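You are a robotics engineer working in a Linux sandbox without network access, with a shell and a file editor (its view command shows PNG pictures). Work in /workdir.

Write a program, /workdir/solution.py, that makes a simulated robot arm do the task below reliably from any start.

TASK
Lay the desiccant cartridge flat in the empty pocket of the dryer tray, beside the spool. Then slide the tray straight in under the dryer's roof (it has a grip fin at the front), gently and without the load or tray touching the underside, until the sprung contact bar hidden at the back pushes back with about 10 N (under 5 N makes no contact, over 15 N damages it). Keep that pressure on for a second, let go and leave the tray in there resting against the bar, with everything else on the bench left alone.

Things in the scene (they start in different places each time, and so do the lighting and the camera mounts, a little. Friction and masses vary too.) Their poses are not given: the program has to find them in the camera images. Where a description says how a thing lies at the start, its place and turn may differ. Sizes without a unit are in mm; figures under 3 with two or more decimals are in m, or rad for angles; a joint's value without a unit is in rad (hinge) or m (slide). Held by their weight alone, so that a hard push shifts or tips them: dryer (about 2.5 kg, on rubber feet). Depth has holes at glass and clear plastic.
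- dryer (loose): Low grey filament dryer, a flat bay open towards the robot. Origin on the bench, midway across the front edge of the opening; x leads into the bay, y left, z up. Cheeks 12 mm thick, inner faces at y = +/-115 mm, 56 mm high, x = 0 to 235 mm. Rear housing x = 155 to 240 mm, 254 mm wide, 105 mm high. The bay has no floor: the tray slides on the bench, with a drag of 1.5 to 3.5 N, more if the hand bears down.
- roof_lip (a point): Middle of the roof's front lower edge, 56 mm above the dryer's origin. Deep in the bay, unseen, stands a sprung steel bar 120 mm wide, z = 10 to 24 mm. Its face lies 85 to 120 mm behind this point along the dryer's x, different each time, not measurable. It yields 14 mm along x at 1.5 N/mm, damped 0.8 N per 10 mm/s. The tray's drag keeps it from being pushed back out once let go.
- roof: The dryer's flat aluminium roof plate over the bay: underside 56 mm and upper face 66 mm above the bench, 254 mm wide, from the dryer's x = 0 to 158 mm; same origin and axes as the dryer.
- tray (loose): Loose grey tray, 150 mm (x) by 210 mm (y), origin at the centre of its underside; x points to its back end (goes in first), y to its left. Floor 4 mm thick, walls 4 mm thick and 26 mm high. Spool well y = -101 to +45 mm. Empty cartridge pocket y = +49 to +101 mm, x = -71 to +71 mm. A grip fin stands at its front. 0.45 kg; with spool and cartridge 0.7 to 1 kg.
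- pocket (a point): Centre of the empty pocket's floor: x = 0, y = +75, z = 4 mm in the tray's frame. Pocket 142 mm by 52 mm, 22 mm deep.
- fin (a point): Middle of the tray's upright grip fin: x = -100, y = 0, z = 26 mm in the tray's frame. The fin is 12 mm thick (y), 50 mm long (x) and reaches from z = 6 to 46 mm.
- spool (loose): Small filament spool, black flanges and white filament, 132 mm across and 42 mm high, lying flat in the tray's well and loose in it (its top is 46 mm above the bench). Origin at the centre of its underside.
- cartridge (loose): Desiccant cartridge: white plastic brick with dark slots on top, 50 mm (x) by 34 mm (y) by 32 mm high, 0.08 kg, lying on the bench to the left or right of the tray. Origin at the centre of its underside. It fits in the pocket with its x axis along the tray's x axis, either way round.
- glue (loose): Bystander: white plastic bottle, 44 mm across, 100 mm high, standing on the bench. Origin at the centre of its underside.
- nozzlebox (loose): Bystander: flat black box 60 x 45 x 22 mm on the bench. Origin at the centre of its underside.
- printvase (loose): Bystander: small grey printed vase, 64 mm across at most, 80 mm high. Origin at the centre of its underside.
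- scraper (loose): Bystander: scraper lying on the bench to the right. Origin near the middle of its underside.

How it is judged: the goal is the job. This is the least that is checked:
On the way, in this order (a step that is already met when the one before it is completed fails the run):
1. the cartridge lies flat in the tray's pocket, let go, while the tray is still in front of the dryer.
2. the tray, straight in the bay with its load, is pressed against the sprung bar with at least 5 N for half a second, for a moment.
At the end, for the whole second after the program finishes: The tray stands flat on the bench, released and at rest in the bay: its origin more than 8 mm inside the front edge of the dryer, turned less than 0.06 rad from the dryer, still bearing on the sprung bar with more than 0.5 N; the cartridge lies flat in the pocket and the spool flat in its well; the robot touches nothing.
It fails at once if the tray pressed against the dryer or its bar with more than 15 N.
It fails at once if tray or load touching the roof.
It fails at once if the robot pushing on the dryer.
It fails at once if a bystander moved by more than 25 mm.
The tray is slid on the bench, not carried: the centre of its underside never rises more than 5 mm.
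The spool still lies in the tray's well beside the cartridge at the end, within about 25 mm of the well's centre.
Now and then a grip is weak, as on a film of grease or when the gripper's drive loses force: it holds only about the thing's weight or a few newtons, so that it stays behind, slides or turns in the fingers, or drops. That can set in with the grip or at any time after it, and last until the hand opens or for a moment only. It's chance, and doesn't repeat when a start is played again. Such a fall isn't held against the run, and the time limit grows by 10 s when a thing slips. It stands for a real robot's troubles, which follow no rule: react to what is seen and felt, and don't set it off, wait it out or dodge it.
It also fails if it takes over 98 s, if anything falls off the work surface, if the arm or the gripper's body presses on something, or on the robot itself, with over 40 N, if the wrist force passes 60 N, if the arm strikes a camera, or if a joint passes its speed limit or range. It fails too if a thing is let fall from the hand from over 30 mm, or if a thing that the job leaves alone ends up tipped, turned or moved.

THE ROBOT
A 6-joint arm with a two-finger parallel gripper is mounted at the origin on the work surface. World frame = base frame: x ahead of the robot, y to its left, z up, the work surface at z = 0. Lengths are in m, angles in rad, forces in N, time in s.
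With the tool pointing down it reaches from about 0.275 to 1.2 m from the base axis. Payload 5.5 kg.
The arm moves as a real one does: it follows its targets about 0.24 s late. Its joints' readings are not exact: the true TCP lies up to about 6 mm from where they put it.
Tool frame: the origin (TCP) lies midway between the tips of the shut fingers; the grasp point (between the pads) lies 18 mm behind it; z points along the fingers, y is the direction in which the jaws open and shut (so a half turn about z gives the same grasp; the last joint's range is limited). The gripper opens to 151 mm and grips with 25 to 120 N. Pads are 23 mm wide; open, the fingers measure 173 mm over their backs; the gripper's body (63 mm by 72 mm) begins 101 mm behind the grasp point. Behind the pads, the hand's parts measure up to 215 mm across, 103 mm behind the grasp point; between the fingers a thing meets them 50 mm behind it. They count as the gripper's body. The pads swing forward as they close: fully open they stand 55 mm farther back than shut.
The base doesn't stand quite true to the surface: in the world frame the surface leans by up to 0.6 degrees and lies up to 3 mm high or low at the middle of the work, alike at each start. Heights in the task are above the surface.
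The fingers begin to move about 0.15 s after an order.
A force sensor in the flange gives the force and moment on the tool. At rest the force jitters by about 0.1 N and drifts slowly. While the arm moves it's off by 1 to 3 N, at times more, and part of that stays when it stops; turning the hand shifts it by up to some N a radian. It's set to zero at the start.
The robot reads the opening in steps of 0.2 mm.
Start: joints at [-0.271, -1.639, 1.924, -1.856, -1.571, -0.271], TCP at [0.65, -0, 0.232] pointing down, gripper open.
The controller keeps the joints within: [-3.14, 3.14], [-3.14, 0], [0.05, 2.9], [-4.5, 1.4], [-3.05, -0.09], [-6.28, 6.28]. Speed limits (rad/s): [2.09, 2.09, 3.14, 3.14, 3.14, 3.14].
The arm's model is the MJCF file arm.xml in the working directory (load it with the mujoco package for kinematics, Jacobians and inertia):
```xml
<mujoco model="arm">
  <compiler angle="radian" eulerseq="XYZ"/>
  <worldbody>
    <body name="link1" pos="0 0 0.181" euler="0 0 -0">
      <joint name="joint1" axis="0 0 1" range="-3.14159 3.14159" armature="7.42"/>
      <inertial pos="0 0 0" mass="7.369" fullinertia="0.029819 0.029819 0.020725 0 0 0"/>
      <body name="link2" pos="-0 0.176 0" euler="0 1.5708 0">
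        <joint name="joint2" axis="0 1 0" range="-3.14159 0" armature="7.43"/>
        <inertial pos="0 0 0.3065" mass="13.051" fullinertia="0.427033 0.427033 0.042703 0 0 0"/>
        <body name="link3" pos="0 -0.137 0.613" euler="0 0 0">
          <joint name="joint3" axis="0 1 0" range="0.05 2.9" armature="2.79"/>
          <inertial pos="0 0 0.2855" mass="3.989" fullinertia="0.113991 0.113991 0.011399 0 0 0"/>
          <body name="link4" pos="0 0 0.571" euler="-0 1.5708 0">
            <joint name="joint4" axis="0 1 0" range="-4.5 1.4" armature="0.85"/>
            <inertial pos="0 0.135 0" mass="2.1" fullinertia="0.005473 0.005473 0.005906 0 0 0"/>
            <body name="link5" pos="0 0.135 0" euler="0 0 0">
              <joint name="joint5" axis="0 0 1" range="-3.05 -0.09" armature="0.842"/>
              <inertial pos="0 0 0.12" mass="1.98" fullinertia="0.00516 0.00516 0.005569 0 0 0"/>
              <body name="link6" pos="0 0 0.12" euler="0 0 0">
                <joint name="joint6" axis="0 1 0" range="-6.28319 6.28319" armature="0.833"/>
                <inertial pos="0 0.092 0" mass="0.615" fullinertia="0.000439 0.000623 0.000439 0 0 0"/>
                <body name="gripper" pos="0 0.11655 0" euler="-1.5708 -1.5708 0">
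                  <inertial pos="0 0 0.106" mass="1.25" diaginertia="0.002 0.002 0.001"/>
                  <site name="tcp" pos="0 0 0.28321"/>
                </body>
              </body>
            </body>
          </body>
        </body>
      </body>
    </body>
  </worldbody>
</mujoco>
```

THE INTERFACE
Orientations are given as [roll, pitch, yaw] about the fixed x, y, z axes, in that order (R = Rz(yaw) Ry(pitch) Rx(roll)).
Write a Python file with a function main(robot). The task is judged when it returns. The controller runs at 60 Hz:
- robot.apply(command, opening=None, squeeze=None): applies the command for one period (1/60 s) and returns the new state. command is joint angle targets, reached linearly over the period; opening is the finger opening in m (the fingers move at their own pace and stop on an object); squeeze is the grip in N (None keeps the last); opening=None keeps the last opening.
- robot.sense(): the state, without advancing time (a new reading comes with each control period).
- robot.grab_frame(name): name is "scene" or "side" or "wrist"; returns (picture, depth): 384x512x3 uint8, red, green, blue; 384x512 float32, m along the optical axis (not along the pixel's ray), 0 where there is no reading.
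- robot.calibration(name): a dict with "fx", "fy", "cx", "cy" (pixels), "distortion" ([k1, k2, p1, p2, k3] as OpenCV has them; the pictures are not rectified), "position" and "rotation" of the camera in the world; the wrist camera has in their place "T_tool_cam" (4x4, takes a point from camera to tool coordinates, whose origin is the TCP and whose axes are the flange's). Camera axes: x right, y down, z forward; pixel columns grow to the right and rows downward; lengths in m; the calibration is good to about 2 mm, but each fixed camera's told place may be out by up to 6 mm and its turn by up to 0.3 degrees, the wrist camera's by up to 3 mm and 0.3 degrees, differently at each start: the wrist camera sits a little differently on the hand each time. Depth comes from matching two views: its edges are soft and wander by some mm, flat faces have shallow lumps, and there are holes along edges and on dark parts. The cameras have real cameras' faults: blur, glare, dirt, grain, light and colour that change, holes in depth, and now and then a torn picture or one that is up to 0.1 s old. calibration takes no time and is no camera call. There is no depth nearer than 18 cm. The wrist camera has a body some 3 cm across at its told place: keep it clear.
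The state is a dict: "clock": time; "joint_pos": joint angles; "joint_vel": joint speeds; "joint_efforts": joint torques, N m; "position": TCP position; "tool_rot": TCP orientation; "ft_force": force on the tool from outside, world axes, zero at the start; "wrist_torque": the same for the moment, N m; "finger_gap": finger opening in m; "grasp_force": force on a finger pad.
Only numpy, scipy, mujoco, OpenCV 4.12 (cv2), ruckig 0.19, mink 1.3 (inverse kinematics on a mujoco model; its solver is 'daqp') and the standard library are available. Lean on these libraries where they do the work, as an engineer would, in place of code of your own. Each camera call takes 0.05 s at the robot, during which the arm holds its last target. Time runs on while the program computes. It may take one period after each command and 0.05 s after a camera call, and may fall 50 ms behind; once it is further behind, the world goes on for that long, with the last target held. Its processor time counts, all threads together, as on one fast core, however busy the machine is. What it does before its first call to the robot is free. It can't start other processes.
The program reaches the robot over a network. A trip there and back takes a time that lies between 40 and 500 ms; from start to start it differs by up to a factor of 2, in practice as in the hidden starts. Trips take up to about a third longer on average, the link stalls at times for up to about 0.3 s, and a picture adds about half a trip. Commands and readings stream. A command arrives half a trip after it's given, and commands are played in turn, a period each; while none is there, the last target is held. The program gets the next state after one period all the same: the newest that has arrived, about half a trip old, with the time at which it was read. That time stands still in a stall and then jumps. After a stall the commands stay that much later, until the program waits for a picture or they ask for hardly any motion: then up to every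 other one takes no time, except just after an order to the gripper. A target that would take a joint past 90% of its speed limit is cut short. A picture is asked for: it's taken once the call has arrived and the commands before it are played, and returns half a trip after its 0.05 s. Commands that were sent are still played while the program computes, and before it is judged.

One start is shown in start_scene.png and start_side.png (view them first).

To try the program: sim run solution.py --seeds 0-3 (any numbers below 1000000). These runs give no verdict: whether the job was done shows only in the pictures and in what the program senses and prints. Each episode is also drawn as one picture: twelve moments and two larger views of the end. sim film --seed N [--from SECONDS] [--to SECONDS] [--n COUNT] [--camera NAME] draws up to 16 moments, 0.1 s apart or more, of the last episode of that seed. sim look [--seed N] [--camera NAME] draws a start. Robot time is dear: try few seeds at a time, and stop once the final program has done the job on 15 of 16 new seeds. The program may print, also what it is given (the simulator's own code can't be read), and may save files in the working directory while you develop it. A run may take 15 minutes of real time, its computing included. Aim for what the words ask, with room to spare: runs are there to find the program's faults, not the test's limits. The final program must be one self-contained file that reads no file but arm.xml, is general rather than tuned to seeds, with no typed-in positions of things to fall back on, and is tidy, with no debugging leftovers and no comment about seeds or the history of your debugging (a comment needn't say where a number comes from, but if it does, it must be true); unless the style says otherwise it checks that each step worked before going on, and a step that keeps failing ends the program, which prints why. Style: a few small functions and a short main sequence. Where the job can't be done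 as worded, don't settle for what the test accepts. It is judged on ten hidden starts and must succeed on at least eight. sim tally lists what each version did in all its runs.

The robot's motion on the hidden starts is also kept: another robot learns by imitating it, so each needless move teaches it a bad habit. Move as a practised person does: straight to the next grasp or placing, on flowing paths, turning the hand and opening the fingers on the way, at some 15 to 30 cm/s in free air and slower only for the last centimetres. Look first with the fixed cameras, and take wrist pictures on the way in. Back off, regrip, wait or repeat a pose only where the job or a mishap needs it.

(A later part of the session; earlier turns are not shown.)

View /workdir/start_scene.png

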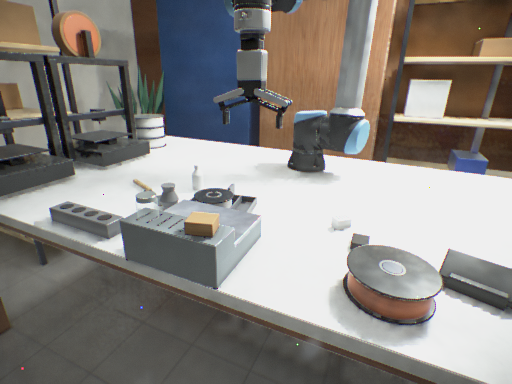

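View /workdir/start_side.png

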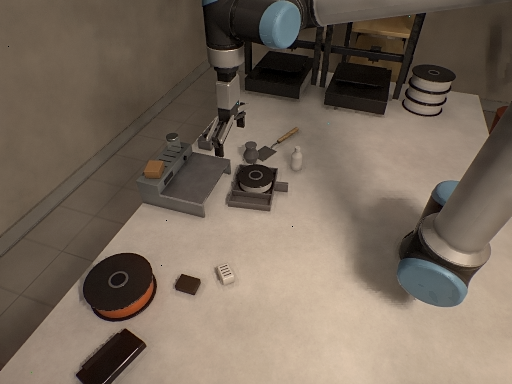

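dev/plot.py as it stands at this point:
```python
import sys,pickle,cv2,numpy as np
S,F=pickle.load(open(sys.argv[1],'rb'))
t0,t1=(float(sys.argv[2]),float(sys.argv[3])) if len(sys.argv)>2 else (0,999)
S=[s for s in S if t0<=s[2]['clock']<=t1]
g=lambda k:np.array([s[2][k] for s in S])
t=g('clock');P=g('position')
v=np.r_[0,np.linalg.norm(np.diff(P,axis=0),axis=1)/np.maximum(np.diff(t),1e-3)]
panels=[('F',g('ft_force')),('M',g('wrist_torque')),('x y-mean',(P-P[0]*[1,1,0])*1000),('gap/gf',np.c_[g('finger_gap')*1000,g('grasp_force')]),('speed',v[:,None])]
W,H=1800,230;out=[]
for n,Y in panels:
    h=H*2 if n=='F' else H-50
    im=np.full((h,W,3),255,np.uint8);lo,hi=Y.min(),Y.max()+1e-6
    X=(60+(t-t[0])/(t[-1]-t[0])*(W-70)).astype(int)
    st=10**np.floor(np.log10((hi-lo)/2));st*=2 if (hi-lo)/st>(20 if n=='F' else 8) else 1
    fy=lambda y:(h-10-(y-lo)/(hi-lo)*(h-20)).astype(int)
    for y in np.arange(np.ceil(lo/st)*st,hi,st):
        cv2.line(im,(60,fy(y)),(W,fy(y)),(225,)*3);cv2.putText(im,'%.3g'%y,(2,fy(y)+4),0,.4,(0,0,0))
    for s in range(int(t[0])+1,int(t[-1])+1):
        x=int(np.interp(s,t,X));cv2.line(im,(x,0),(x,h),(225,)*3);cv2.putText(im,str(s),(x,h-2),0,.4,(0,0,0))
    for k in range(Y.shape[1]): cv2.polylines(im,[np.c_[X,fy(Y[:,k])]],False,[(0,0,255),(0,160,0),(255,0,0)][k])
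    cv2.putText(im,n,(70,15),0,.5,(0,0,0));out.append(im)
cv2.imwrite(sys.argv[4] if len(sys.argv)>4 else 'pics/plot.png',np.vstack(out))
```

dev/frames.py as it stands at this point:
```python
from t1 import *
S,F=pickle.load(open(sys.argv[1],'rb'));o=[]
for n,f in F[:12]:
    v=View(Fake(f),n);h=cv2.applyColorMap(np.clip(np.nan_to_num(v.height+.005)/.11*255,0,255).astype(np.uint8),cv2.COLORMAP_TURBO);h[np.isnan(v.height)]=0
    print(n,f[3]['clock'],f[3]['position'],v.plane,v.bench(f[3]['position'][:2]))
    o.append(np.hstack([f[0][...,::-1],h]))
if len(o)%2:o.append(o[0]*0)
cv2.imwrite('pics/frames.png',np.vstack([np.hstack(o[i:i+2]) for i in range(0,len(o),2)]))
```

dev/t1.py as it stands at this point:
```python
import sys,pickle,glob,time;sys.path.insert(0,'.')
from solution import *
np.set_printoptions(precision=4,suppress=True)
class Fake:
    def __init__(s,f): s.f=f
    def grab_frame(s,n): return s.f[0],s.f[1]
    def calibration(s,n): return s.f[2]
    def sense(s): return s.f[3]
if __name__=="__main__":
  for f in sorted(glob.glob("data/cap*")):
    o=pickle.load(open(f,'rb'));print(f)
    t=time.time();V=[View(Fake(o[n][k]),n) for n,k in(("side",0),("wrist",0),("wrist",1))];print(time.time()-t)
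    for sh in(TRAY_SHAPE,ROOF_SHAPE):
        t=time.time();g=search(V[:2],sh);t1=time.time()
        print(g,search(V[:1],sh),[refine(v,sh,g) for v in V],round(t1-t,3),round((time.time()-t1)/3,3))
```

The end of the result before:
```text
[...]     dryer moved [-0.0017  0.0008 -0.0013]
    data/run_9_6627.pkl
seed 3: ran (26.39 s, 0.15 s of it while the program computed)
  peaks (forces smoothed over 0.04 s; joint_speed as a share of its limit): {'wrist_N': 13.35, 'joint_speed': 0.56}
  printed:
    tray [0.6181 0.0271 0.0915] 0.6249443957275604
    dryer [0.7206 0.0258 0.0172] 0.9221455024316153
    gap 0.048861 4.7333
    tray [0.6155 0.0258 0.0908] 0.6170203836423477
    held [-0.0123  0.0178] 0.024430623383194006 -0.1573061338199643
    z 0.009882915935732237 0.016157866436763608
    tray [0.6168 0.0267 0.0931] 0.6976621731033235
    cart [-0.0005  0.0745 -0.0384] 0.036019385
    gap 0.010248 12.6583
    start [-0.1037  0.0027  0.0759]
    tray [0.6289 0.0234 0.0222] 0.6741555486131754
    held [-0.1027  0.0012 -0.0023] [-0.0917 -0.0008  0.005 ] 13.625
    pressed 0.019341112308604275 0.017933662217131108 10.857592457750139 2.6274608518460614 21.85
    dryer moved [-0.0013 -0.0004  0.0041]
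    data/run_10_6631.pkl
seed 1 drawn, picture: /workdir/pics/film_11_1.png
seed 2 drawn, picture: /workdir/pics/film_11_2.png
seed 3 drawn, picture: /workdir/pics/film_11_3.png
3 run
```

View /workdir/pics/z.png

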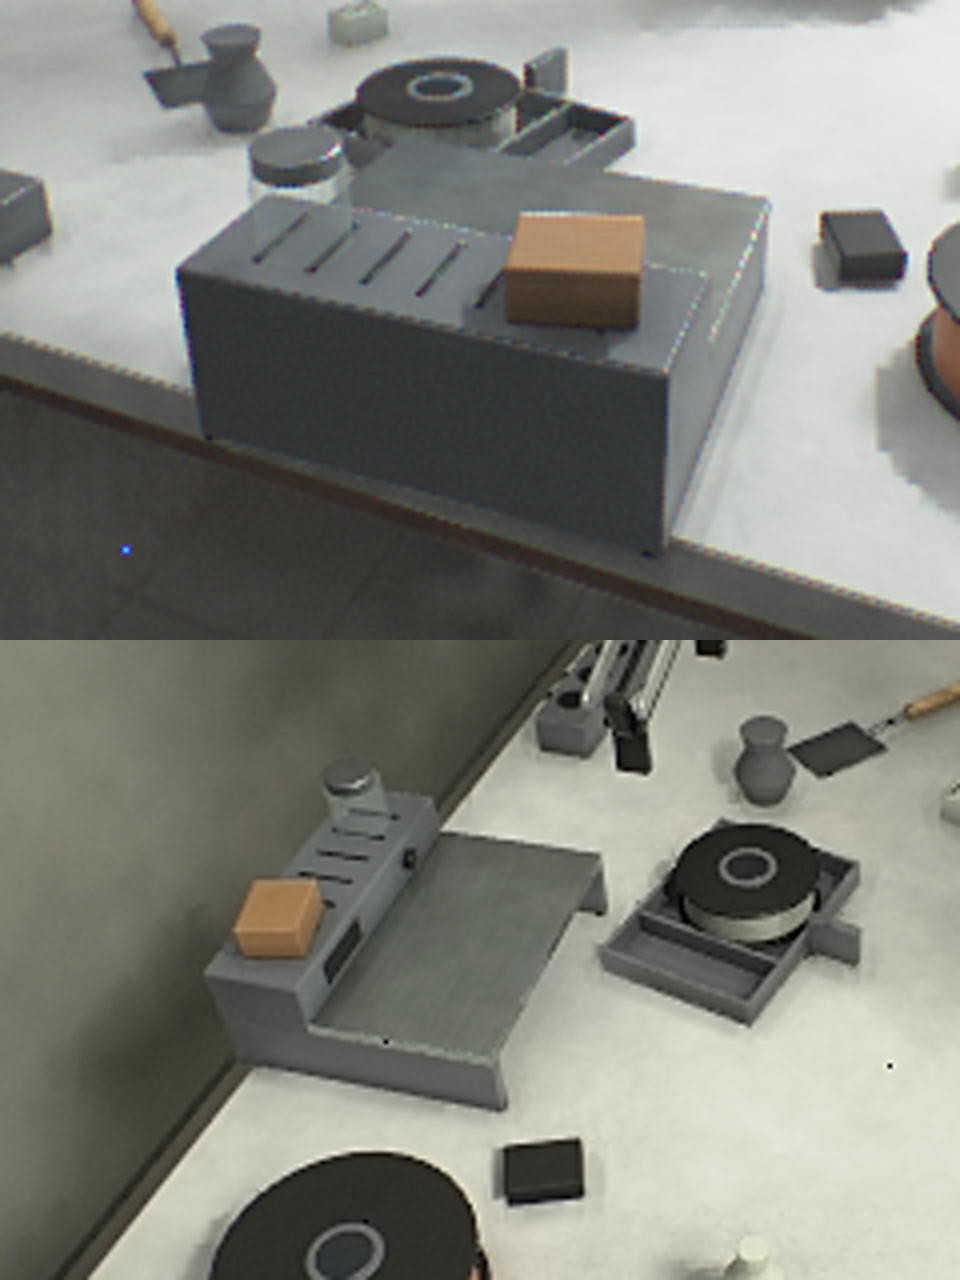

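```bash
cd /workdir; for i in 8 9 10; do python dev/plot.py data/run_${i}_* 12 30 pics/p$i.png; done; python dev/frames.py data/run_8_*; python - <<'E'
import cv2,numpy as np
cv2.imwrite('pics/p0.png',np.vstack([cv2.imread(f'pics/p{i}.png')[:640] for i in(8,9,10)]))
E
python dev/plot.py data/run_8_* 3 10 pics/p1.png
```

View /workdir/pics/p0.png

View /workdir/pics/frames.png

View /workdir/pics/p1.png

```text
side 0.125 [ 0.65  -0.     0.232] [-0.0028 -0.0062  0.0017] -0.00013324382180740697
wrist 0.3 [ 0.65  -0.     0.232] [ 0.0046 -0.0069  0.0005] 0.0034747181454318882
wrist 3.25 [ 0.4674 -0.2921  0.0901] [ 0.0052 -0.0094 -0.0007] 0.004509489633630498
wrist 7.3917 [ 0.6582 -0.007   0.0824] [ 0.0075 -0.0056 -0.0017] 0.0032885920989250755
wrist 11.4583 [ 0.5445 -0.0617  0.085 ] [ 0.0042 -0.0076  0.0007] 0.0034313174259483995
wrist 14.925 [0.5626 0.0459 0.0183] [ 0.0046 -0.0065  0.0005] 0.0027681685517500472
wrist 23.1667 [0.6879 0.0518 0.0984] [ 0.0047 -0.0062  0.0006] 0.0035231563929318905
```

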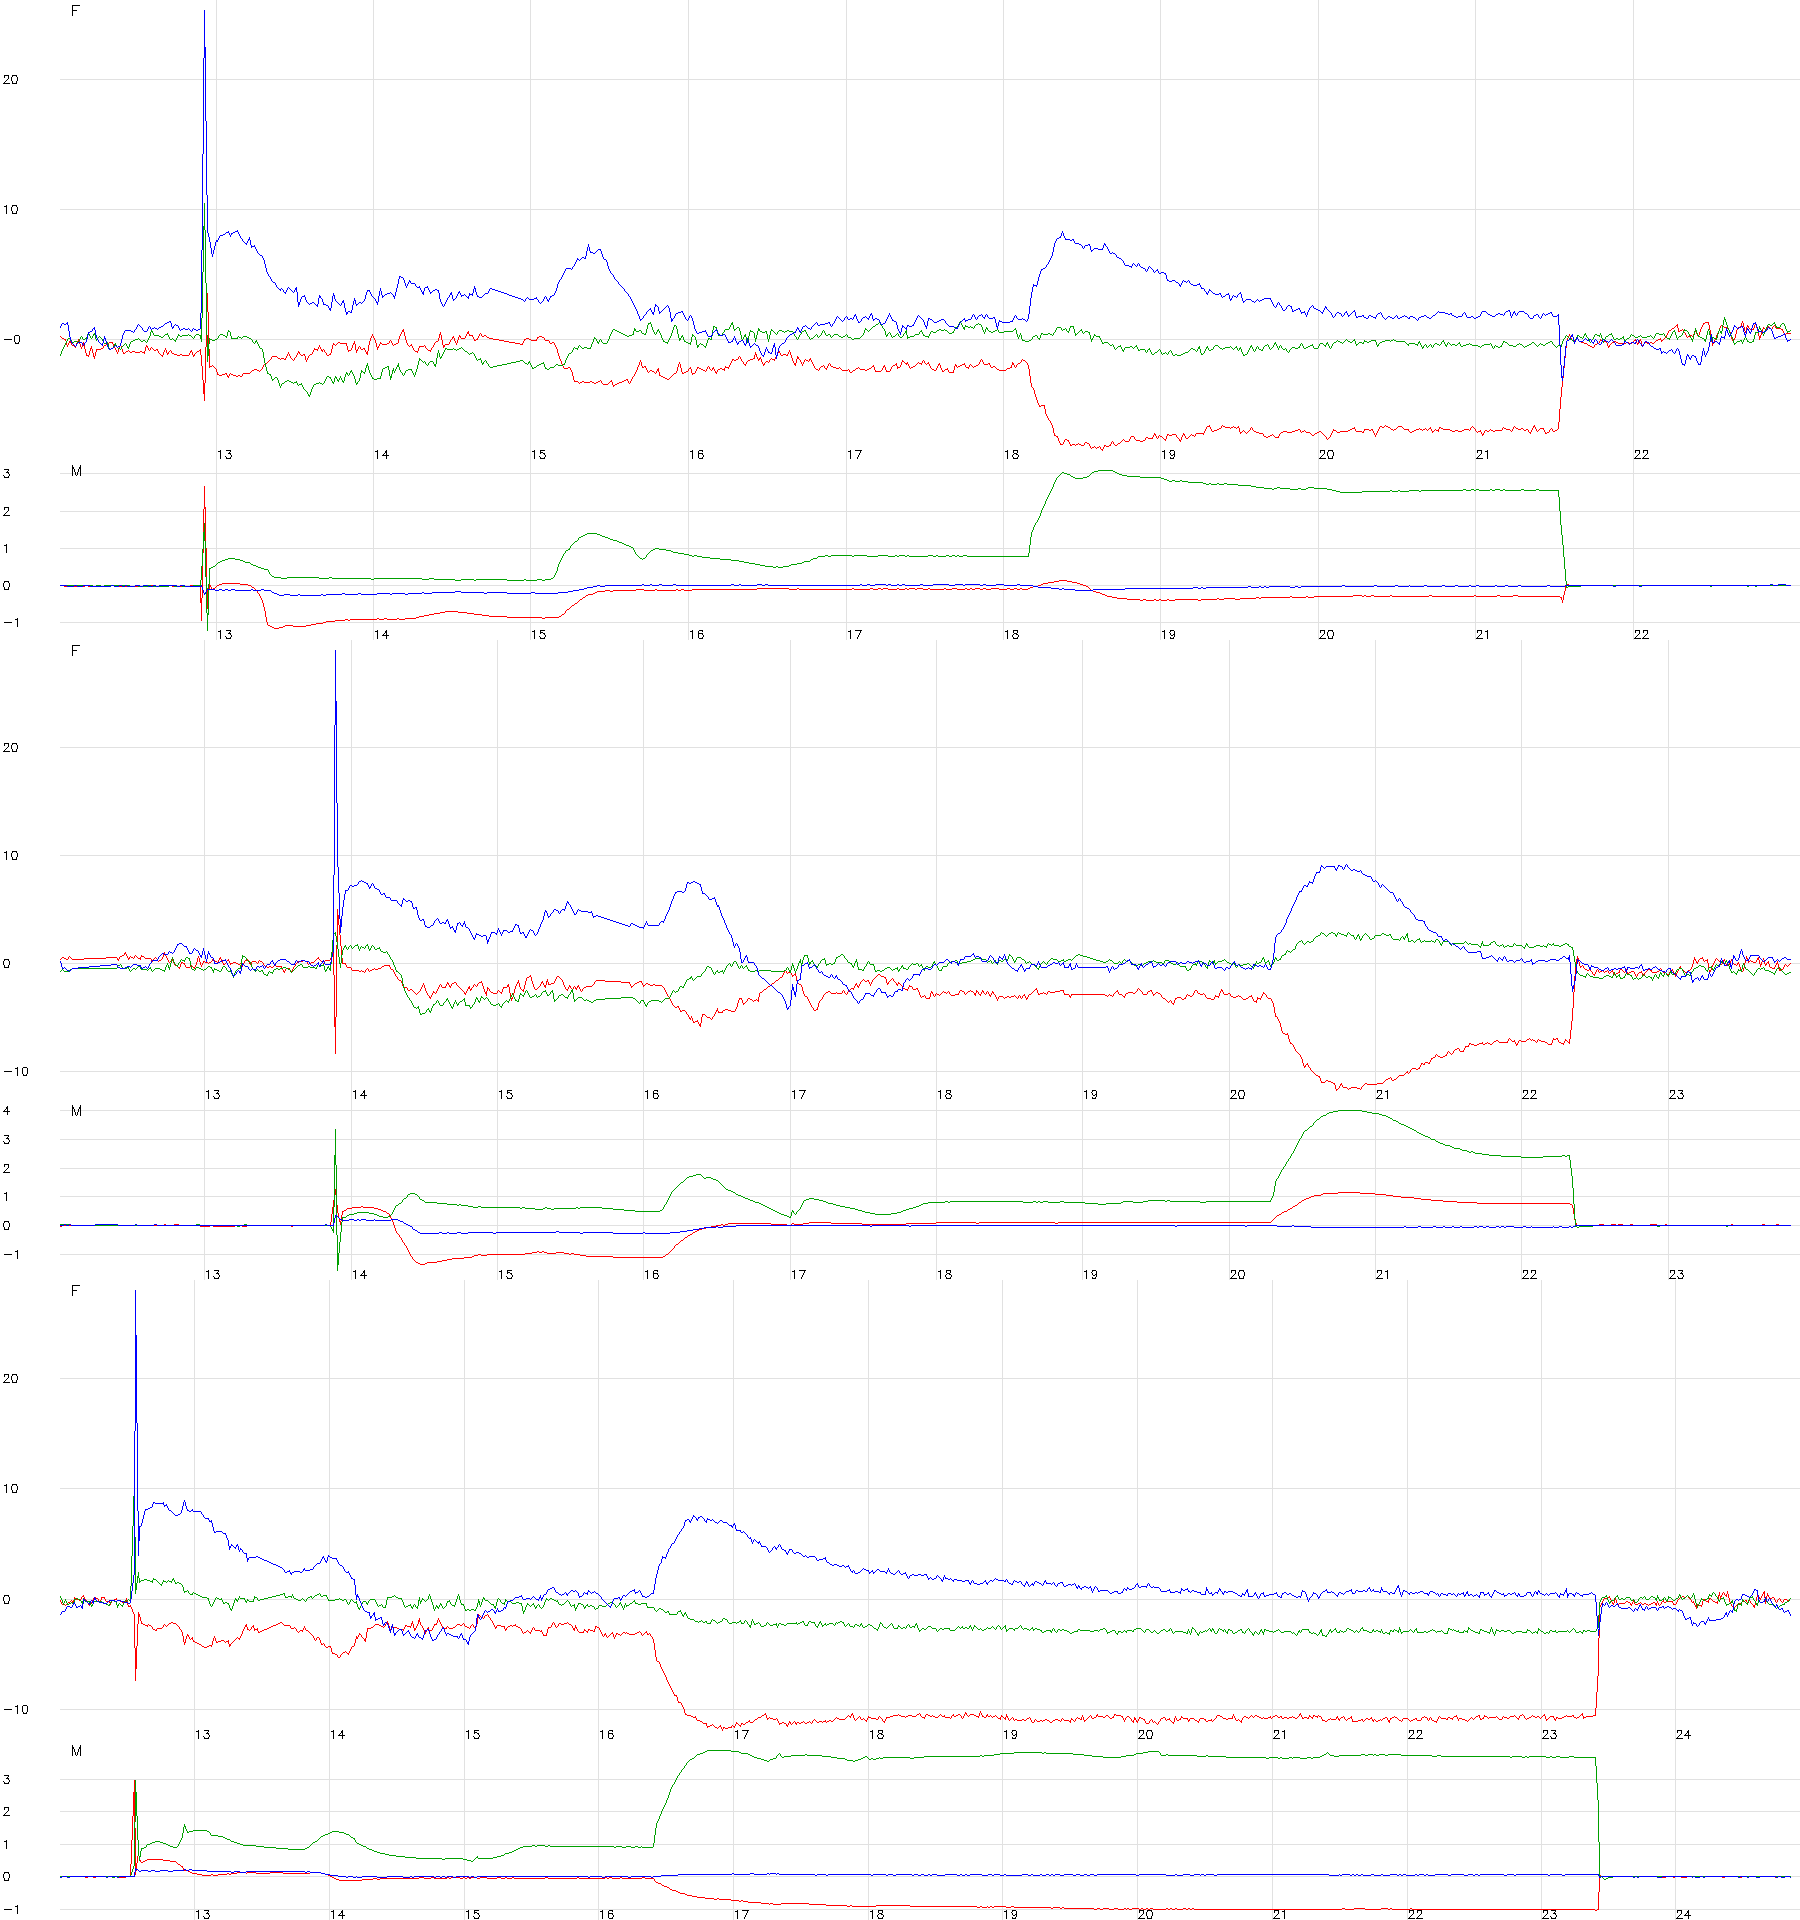

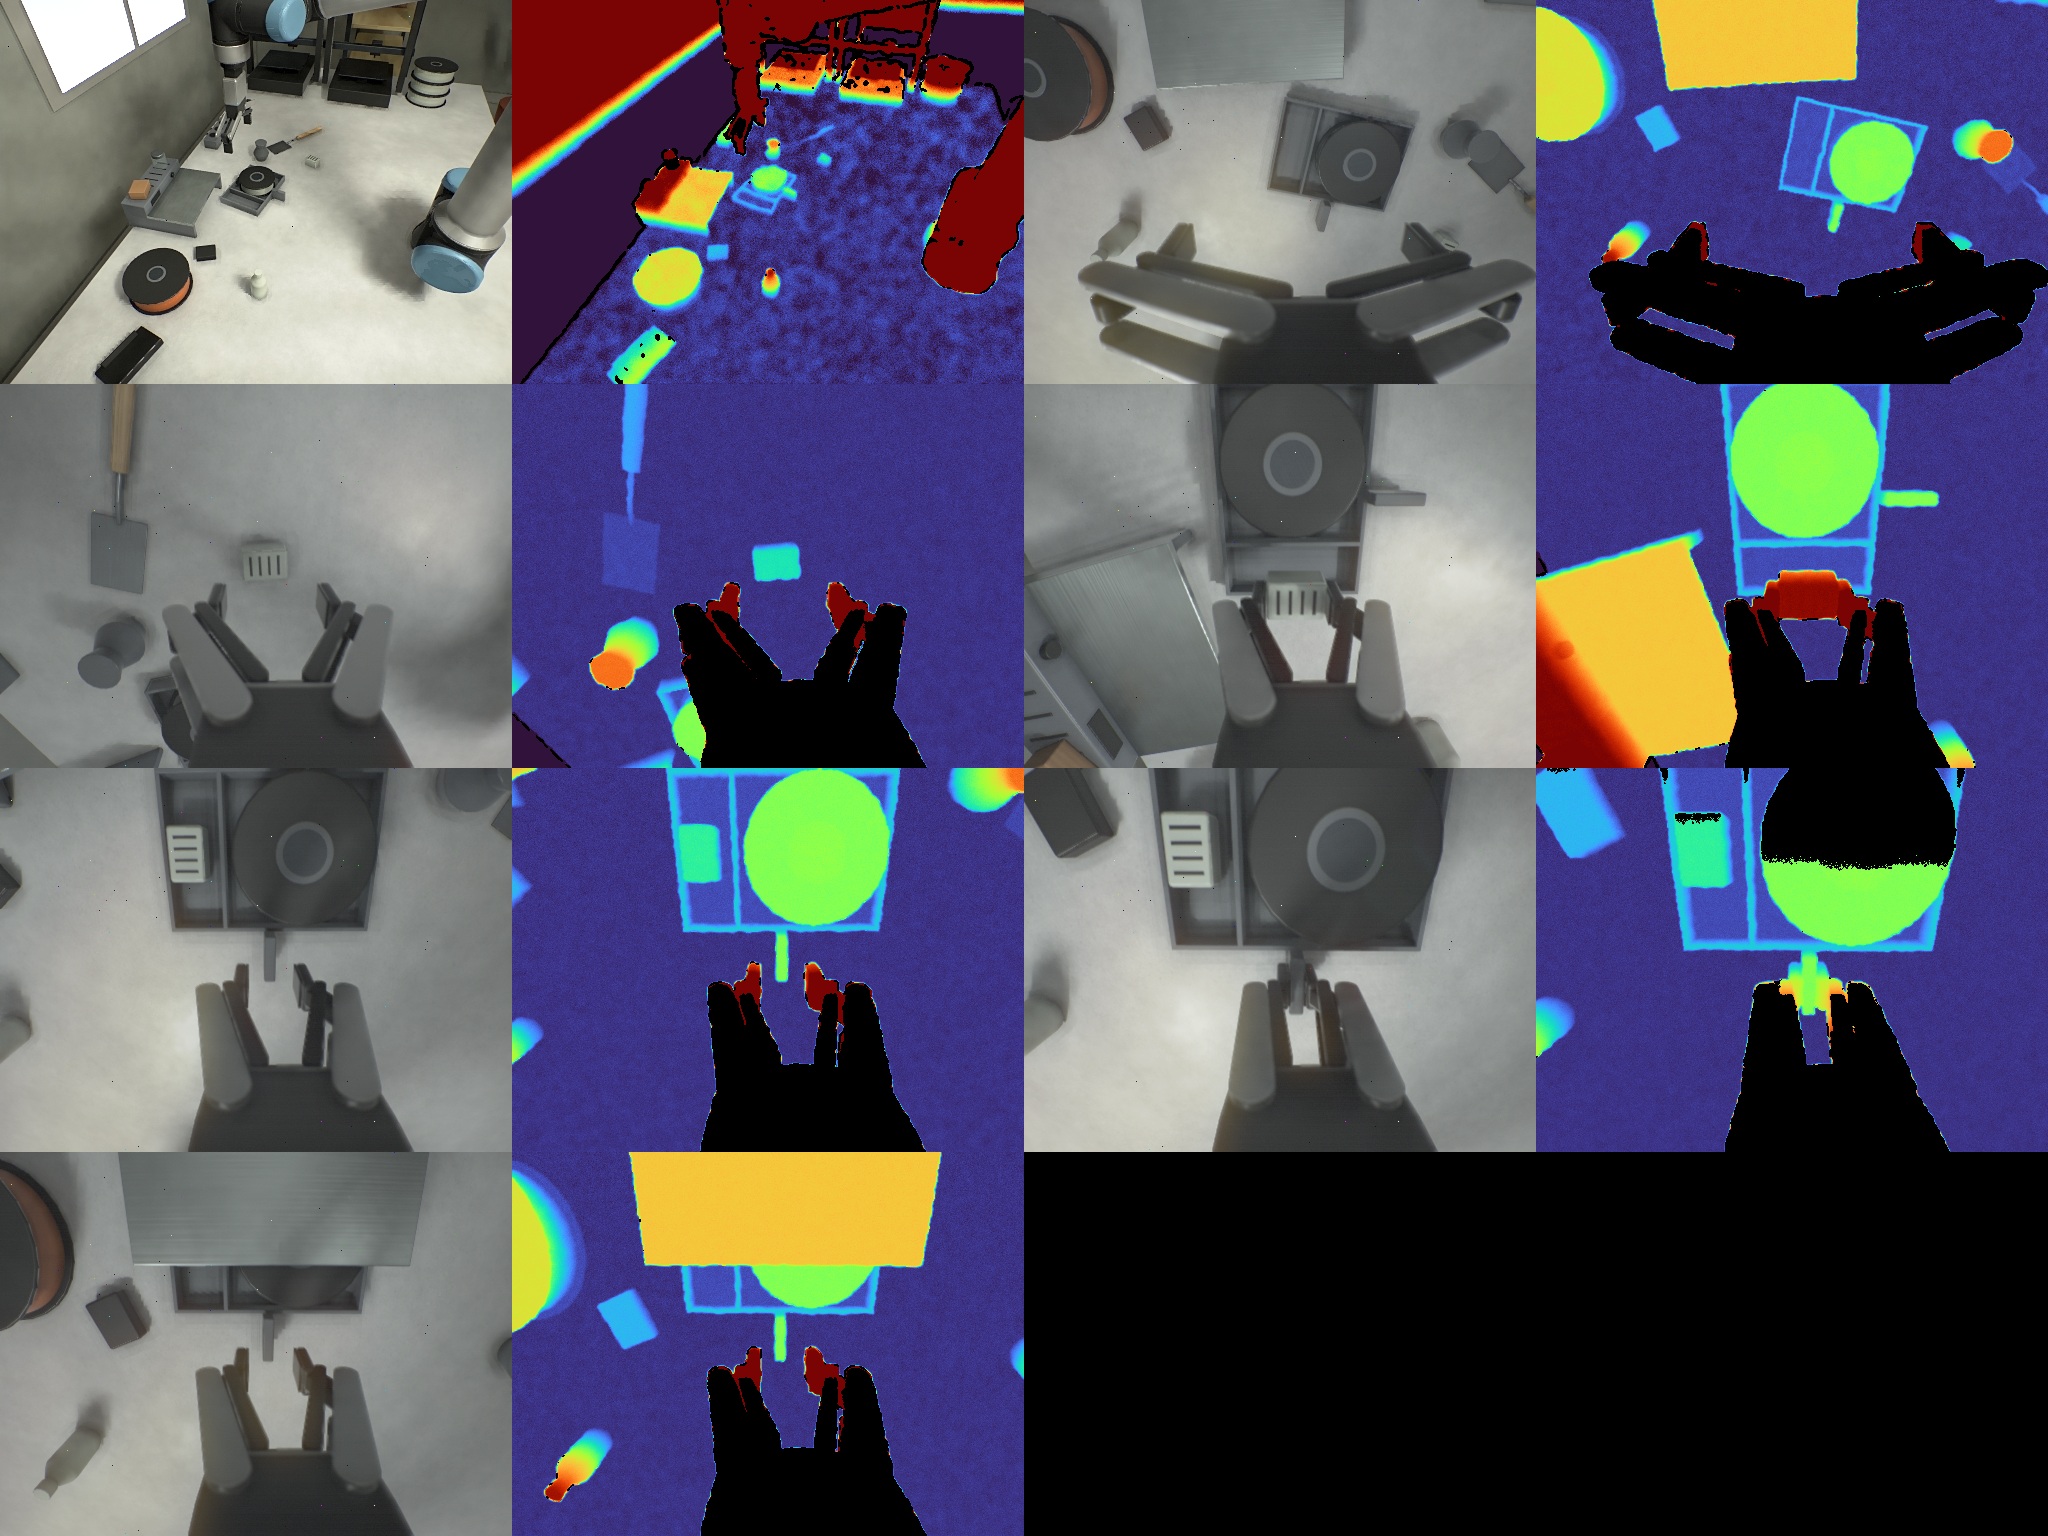

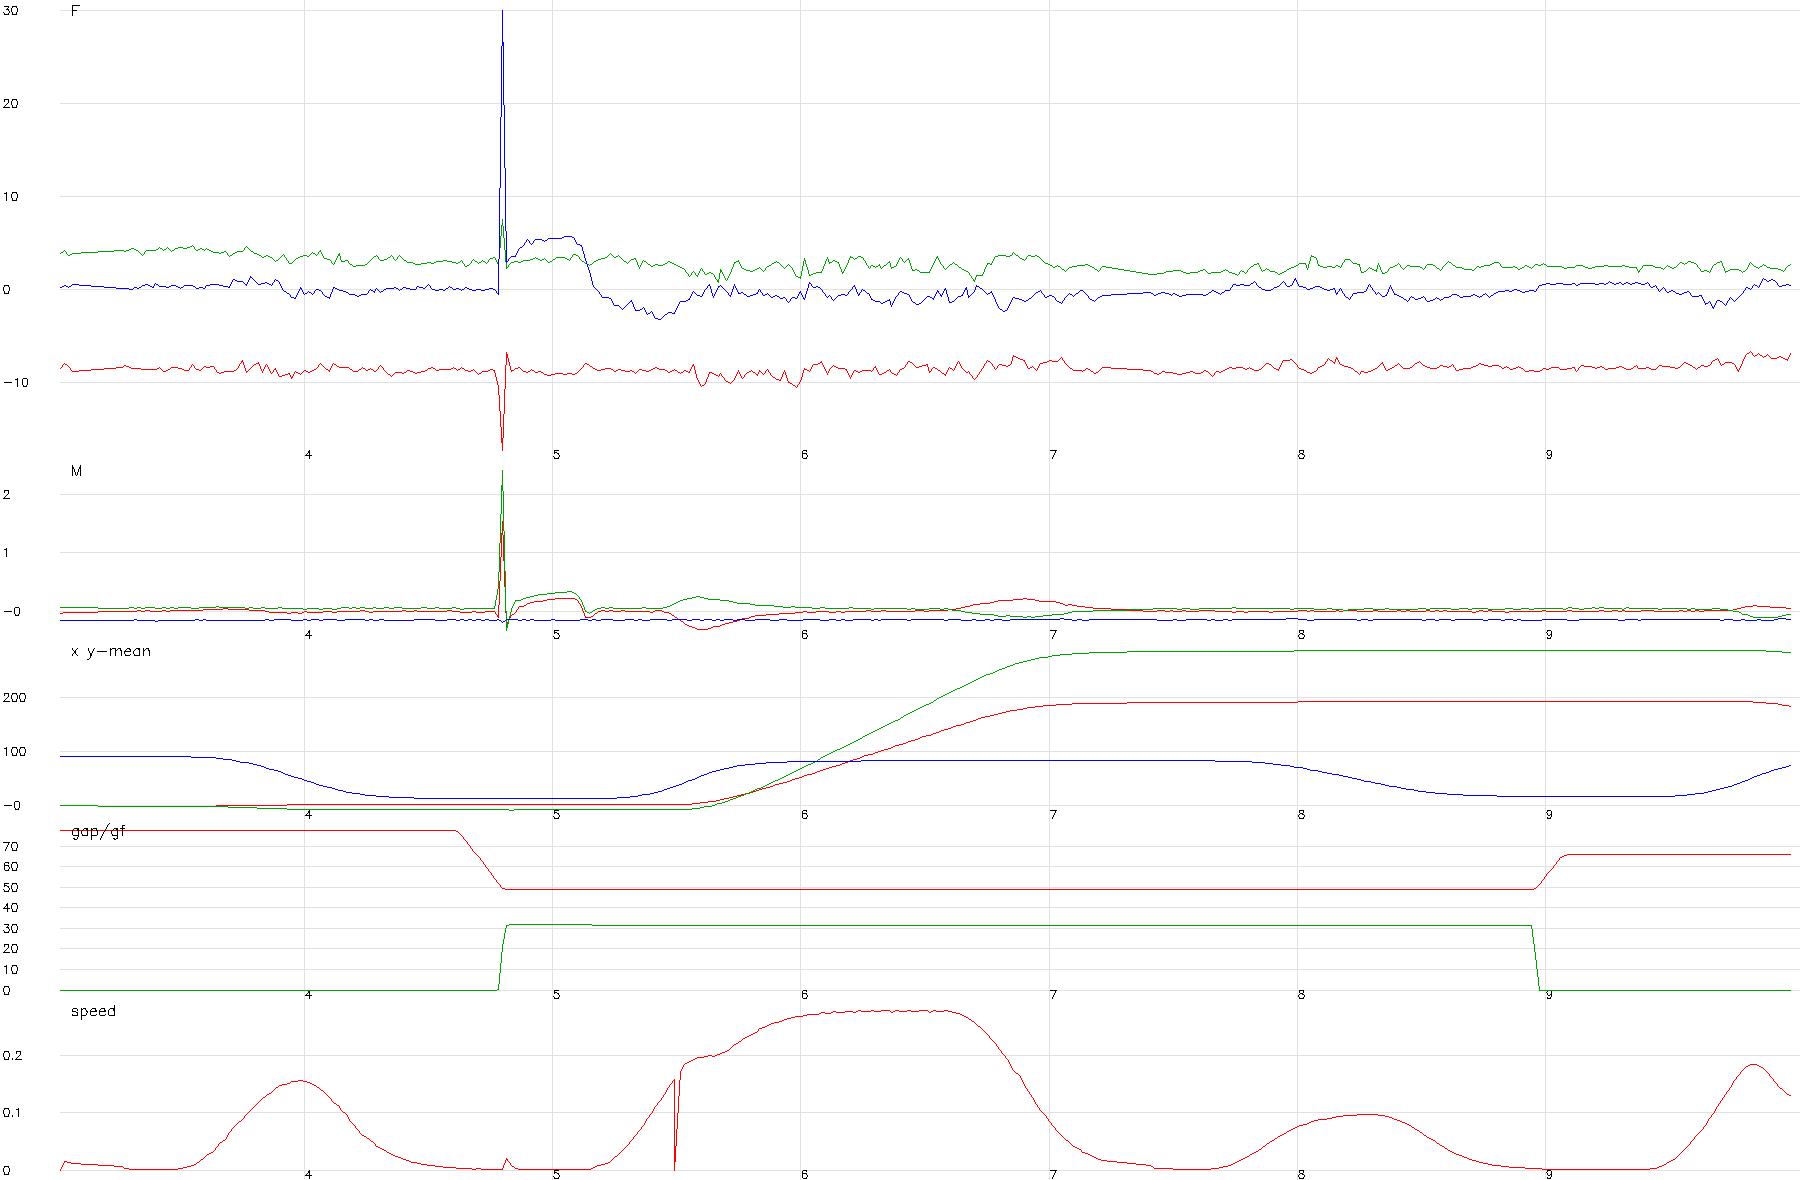

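```bash
cd /workdir; cat > dev/ramp.py <<'E'
from t1 import *
m=mujoco.MjModel.from_xml_path('arm.xml');d=mujoco.MjData(m)
def fk(q):
    d.qpos[:]=q;mujoco.mj_kinematics(m,d);return d.site_xpos[0].copy()
S,F=pickle.load(open(sys.argv[1],'rb'));t0,t1=map(float,sys.argv[2:4]);st=int(sys.argv[4])
S=[s for s in S if t0<=s[2]['clock']<=t1];yaw=S[0][2]['tool_rot'][2];a=np.array([np.cos(yaw),np.sin(yaw),0]);b=np.cross([0,0,1],a);p0=S[0][2]['position']
print('t xcmd zcmd | x z pitch(mrad) | Fx Fy Fz My')
for i in range(0,len(S)-st,st):
    q,o,s=S[i];c=fk(q)-p0;p=s['position']-p0;f=np.mean([S[j][2]['ft_force'] for j in range(max(0,i-1),i+2)],0)
    print('%.2f %6.2f %5.2f | %6.2f %5.2f %5.2f | %5.1f %5.1f %5.1f %5.2f'%(s['clock'],c@a*1e3,c[2]*1e3,p@a*1e3,p[2]*1e3,s['tool_rot'][1]*1e3,-f@a,f@b,f[2],s['wrist_torque']@b))
E
python dev/ramp.py data/run_9_* 20 22.6 4; python dev/ramp.py data/run_10_* 16.2 19 5;  python dev/ramp.py data/run_8_* 17.9 20 5
```

```text
t xcmd zcmd | x z pitch(mrad) | Fx Fy Fz My
20.00   5.56  0.20 |   0.00  0.00  0.61 |   2.9  -0.4  -0.3  0.85
20.07   6.56  0.20 |   0.95  0.00  0.61 |   3.0  -0.6  -0.2  0.85
20.13   7.29  0.20 |   1.89  0.00  0.61 |   3.1  -0.6  -0.5  0.84
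20.19   8.11  0.20 |   2.71  0.01  0.61 |   3.3  -0.4  -0.2  0.85
20.27   9.11  0.21 |   3.77  0.01  0.61 |   3.1  -0.4  -0.4  0.85
20.33   9.72  0.21 |   4.67  0.00  0.71 |   5.2  -0.3   2.7  1.68
20.40   9.72  0.22 |   5.48  0.00  0.88 |   6.9   0.0   4.2  2.29
20.46   9.72  0.24 |   6.16 -0.00  1.01 |   8.3   0.5   6.1  2.84
20.53   9.72  0.27 |   7.05 -0.01  1.18 |   9.7   0.5   7.3  3.46
20.60   9.72  0.30 |   7.70 -0.01  1.29 |  10.6   1.0   8.3  3.78
20.67   9.72  0.33 |   8.15 -0.00  1.36 |  11.2   1.0   8.9  4.01
20.73   9.72  0.37 |   8.42 -0.00  1.43 |  11.7   1.0   8.9  4.12
20.80   9.72  0.41 |   8.58  0.00  1.47 |  11.8   1.0   9.0  4.15
20.87   9.72  0.44 |   8.67  0.00  1.53 |  11.7   0.8   8.6  4.14
20.93   9.72  0.48 |   8.71  0.01  1.58 |  11.5   1.0   8.1  4.09
21.00   9.72  0.51 |   8.73  0.02  1.62 |  11.4   0.9   7.6  4.03
21.06   9.72  0.54 |   8.72  0.02  1.66 |  11.1   1.1   7.1  3.95
21.12   9.72  0.57 |   8.72  0.03  1.69 |  10.9   0.7   6.3  3.80
21.20   9.72  0.59 |   8.72  0.04  1.71 |  10.5   1.0   5.4  3.61
21.27   9.72  0.61 |   8.72  0.04  1.74 |   9.9   0.6   4.4  3.41
21.33   9.72  0.63 |   8.72  0.05  1.75 |   9.4   0.7   3.8  3.24
21.40   9.72  0.64 |   8.72  0.05  1.77 |   8.8   0.8   2.9  3.08
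21.47   9.72  0.65 |   8.72  0.06  1.77 |   8.8   0.6   2.3  2.94
21.52   9.72  0.65 |   8.71  0.06  1.79 |   8.4   0.6   1.8  2.83
21.60   9.72  0.66 |   8.71  0.06  1.80 |   8.2   0.8   1.4  2.71
21.66   9.72  0.66 |   8.71  0.06  1.80 |   7.7   0.7   1.0  2.66
21.73   9.72  0.66 |   8.71  0.07  1.81 |   7.6   0.7   0.7  2.58
21.79   9.72  0.66 |   8.71  0.06  1.82 |   7.6   0.8   0.7  2.54
21.87   9.72  0.66 |   8.71  0.07  1.82 |   7.5   0.6   0.5  2.51
21.93   9.72  0.65 |   8.71  0.07  1.82 |   7.2   0.6   0.2  2.49
22.00   9.72  0.65 |   8.71  0.07  1.82 |   7.3   0.5   0.3  2.47
22.07   9.72  0.65 |   8.70  0.07  1.82 |   7.1   0.5   0.2  2.47
22.13   9.72  0.64 |   8.71  0.07  1.83 |   7.3   0.6   0.3  2.47
22.20   9.72  0.64 |   8.71  0.07  1.82 |   7.5   0.7   0.4  2.50
22.26   9.72  0.64 |   8.71  0.07  1.82 |   7.4   0.6   0.5  2.50
22.32   9.72  0.64 |   8.71  0.07  1.81 |   6.7   0.7  -0.5  2.53
22.40   9.72  0.63 |   9.20  0.29  0.87 |  -0.2  -1.0   0.2 -0.03
22.47   9.72  0.62 |   9.67  0.60  0.07 |   0.5  -1.2  -0.3 -0.02
22.53   9.72  0.62 |   9.72  0.64 -0.00 |   0.5  -1.4  -0.5 -0.00
t xcmd zcmd | x z pitch(mrad) | Fx Fy Fz My
16.20   4.83  0.16 |   0.00  0.00  0.53 |   3.1  -0.5   0.3  0.91
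16.27   6.08  0.17 |   1.12 -0.00  0.54 |   3.1  -0.3   0.7  0.92
16.36   7.33  0.17 |   2.36 -0.00  0.55 |   3.1  -0.6   0.2  0.90
16.45   8.33  0.18 |   3.68 -0.00  0.67 |   5.9  -0.9   2.9  1.84
16.52   8.33  0.20 |   4.69 -0.01  0.89 |   7.9  -1.2   4.6  2.58
16.61   8.33  0.23 |   5.77 -0.01  1.09 |   9.5  -1.1   6.1  3.24
16.70   8.33  0.26 |   6.62 -0.01  1.24 |  10.7  -1.8   7.3  3.67
16.77   8.33  0.31 |   7.02 -0.00  1.32 |  11.3  -1.9   7.3  3.84
16.87   8.33  0.35 |   7.27  0.00  1.40 |  11.6  -1.9   7.0  3.91
16.95   8.33  0.38 |   7.37  0.01  1.46 |  11.7  -1.8   6.8  3.90
17.02   8.33  0.42 |   7.41  0.01  1.51 |  11.5  -1.9   6.4  3.86
17.12   8.36  0.45 |   7.42  0.01  1.57 |  11.2  -2.2   5.7  3.77
17.19   8.64  0.48 |   7.42  0.03  1.60 |  10.8  -2.1   5.0  3.64
17.27   8.91  0.51 |   7.42  0.03  1.65 |  10.8  -2.2   4.4  3.61
17.37   8.91  0.54 |   7.45  0.03  1.75 |  11.3  -2.1   4.6  3.68
17.45   8.91  0.56 |   7.58  0.04  1.82 |  11.3  -2.0   4.3  3.74
17.53   8.91  0.58 |   7.69  0.04  1.87 |  11.2  -2.1   3.9  3.77
17.61   8.91  0.60 |   7.74  0.04  1.92 |  11.1  -2.2   3.7  3.75
17.69   8.91  0.62 |   7.77  0.05  1.96 |  11.1  -2.1   3.5  3.72
17.77   9.00  0.64 |   7.78  0.05  2.00 |  10.9  -1.9   3.1  3.67
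17.87   9.12  0.65 |   7.78  0.05  2.03 |  10.6  -2.2   2.7  3.60
17.95   9.23  0.66 |   7.79  0.06  2.06 |  10.8  -2.3   2.6  3.65
18.03   9.23  0.68 |   7.82  0.06  2.10 |  10.9  -2.3   2.4  3.65
18.12   9.23  0.69 |   7.89  0.06  2.14 |  10.9  -2.3   2.5  3.68
18.19   9.24  0.70 |   7.95  0.06  2.16 |  10.6  -2.4   2.4  3.68
18.27   9.39  0.71 |   7.98  0.07  2.19 |  10.7  -2.4   2.2  3.69
18.36   9.39  0.72 |   8.00  0.07  2.21 |  10.6  -2.4   2.2  3.68
18.45   9.46  0.74 |   8.05  0.07  2.24 |  10.6  -2.4   2.0  3.71
18.53   9.46  0.74 |   8.08  0.07  2.27 |  10.7  -2.6   1.9  3.72
18.61   9.47  0.75 |   8.12  0.07  2.29 |  10.7  -2.6   1.8  3.73
18.70   9.55  0.76 |   8.15  0.07  2.31 |  10.8  -2.5   1.6  3.73
18.77   9.67  0.77 |   8.17  0.08  2.33 |  10.6  -2.4   1.5  3.73
18.87   9.77  0.78 |   8.20  0.08  2.34 |  10.7  -2.6   1.5  3.74
t xcmd zcmd | x z pitch(mrad) | Fx Fy Fz My
17.91   5.09  0.08 |   0.00  0.00  0.33 |   2.0   0.7   1.6  0.79
17.99   6.34  0.08 |   1.25  0.00  0.33 |   2.4   0.7   1.4  0.79
18.07   7.59  0.08 |   2.50  0.00  0.33 |   1.9   0.6   1.6  0.79
18.16   8.84  0.09 |   3.75  0.01  0.33 |   2.5   0.1   2.1  0.79
18.24   9.50  0.10 |   4.88 -0.00  0.56 |   5.1   0.6   5.2  1.99
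18.32   9.53  0.12 |   6.01 -0.01  0.75 |   7.1   1.0   7.2  2.75
18.41   9.63  0.16 |   7.11 -0.00  0.89 |   7.8   1.2   7.7  2.97
18.49  10.31  0.19 |   7.95  0.00  0.88 |   8.1   1.0   7.2  2.87
18.57  10.73  0.23 |   8.43  0.01  0.94 |   8.3   0.6   6.9  3.06
18.66  11.10  0.26 |   8.79  0.01  1.02 |   8.2   0.1   7.0  3.11
18.74  11.57  0.29 |   9.23  0.02  1.07 |   7.9  -0.2   6.2  3.01
18.82  12.31  0.32 |   9.65  0.02  1.10 |   7.6  -0.1   5.7  2.95
18.91  12.59  0.34 |  10.06  0.03  1.15 |   7.7  -0.4   5.4  2.93
18.99  13.20  0.36 |  10.53  0.03  1.20 |   7.6  -0.5   5.2  2.91
19.07  13.78  0.38 |  11.03  0.04  1.23 |   7.4  -0.7   4.5  2.84
19.16  14.27  0.40 |  11.51  0.04  1.27 |   7.5  -0.6   4.5  2.82
19.24  14.85  0.42 |  12.01  0.05  1.30 |   7.3  -0.4   4.1  2.79
19.32  15.58  0.43 |  12.51  0.05  1.33 |   6.9  -0.3   3.6  2.74
19.41  16.26  0.44 |  13.01  0.05  1.37 |   6.7  -0.3   3.4  2.75
19.49  16.67  0.45 |  13.55  0.06  1.39 |   7.0  -0.3   3.4  2.71
19.57  17.13  0.46 |  14.15  0.06  1.42 |   7.0  -0.3   3.0  2.68
19.66  17.61  0.47 |  14.77  0.06  1.43 |   7.5  -0.2   3.1  2.63
19.74  18.02  0.48 |  15.33  0.06  1.44 |   7.5  -0.1   2.6  2.65
19.82  18.74  0.49 |  15.84  0.06  1.46 |   7.2  -0.4   2.4  2.61
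19.91  19.32  0.49 |  16.31  0.07  1.47 |   7.1  -0.1   2.0  2.60
```

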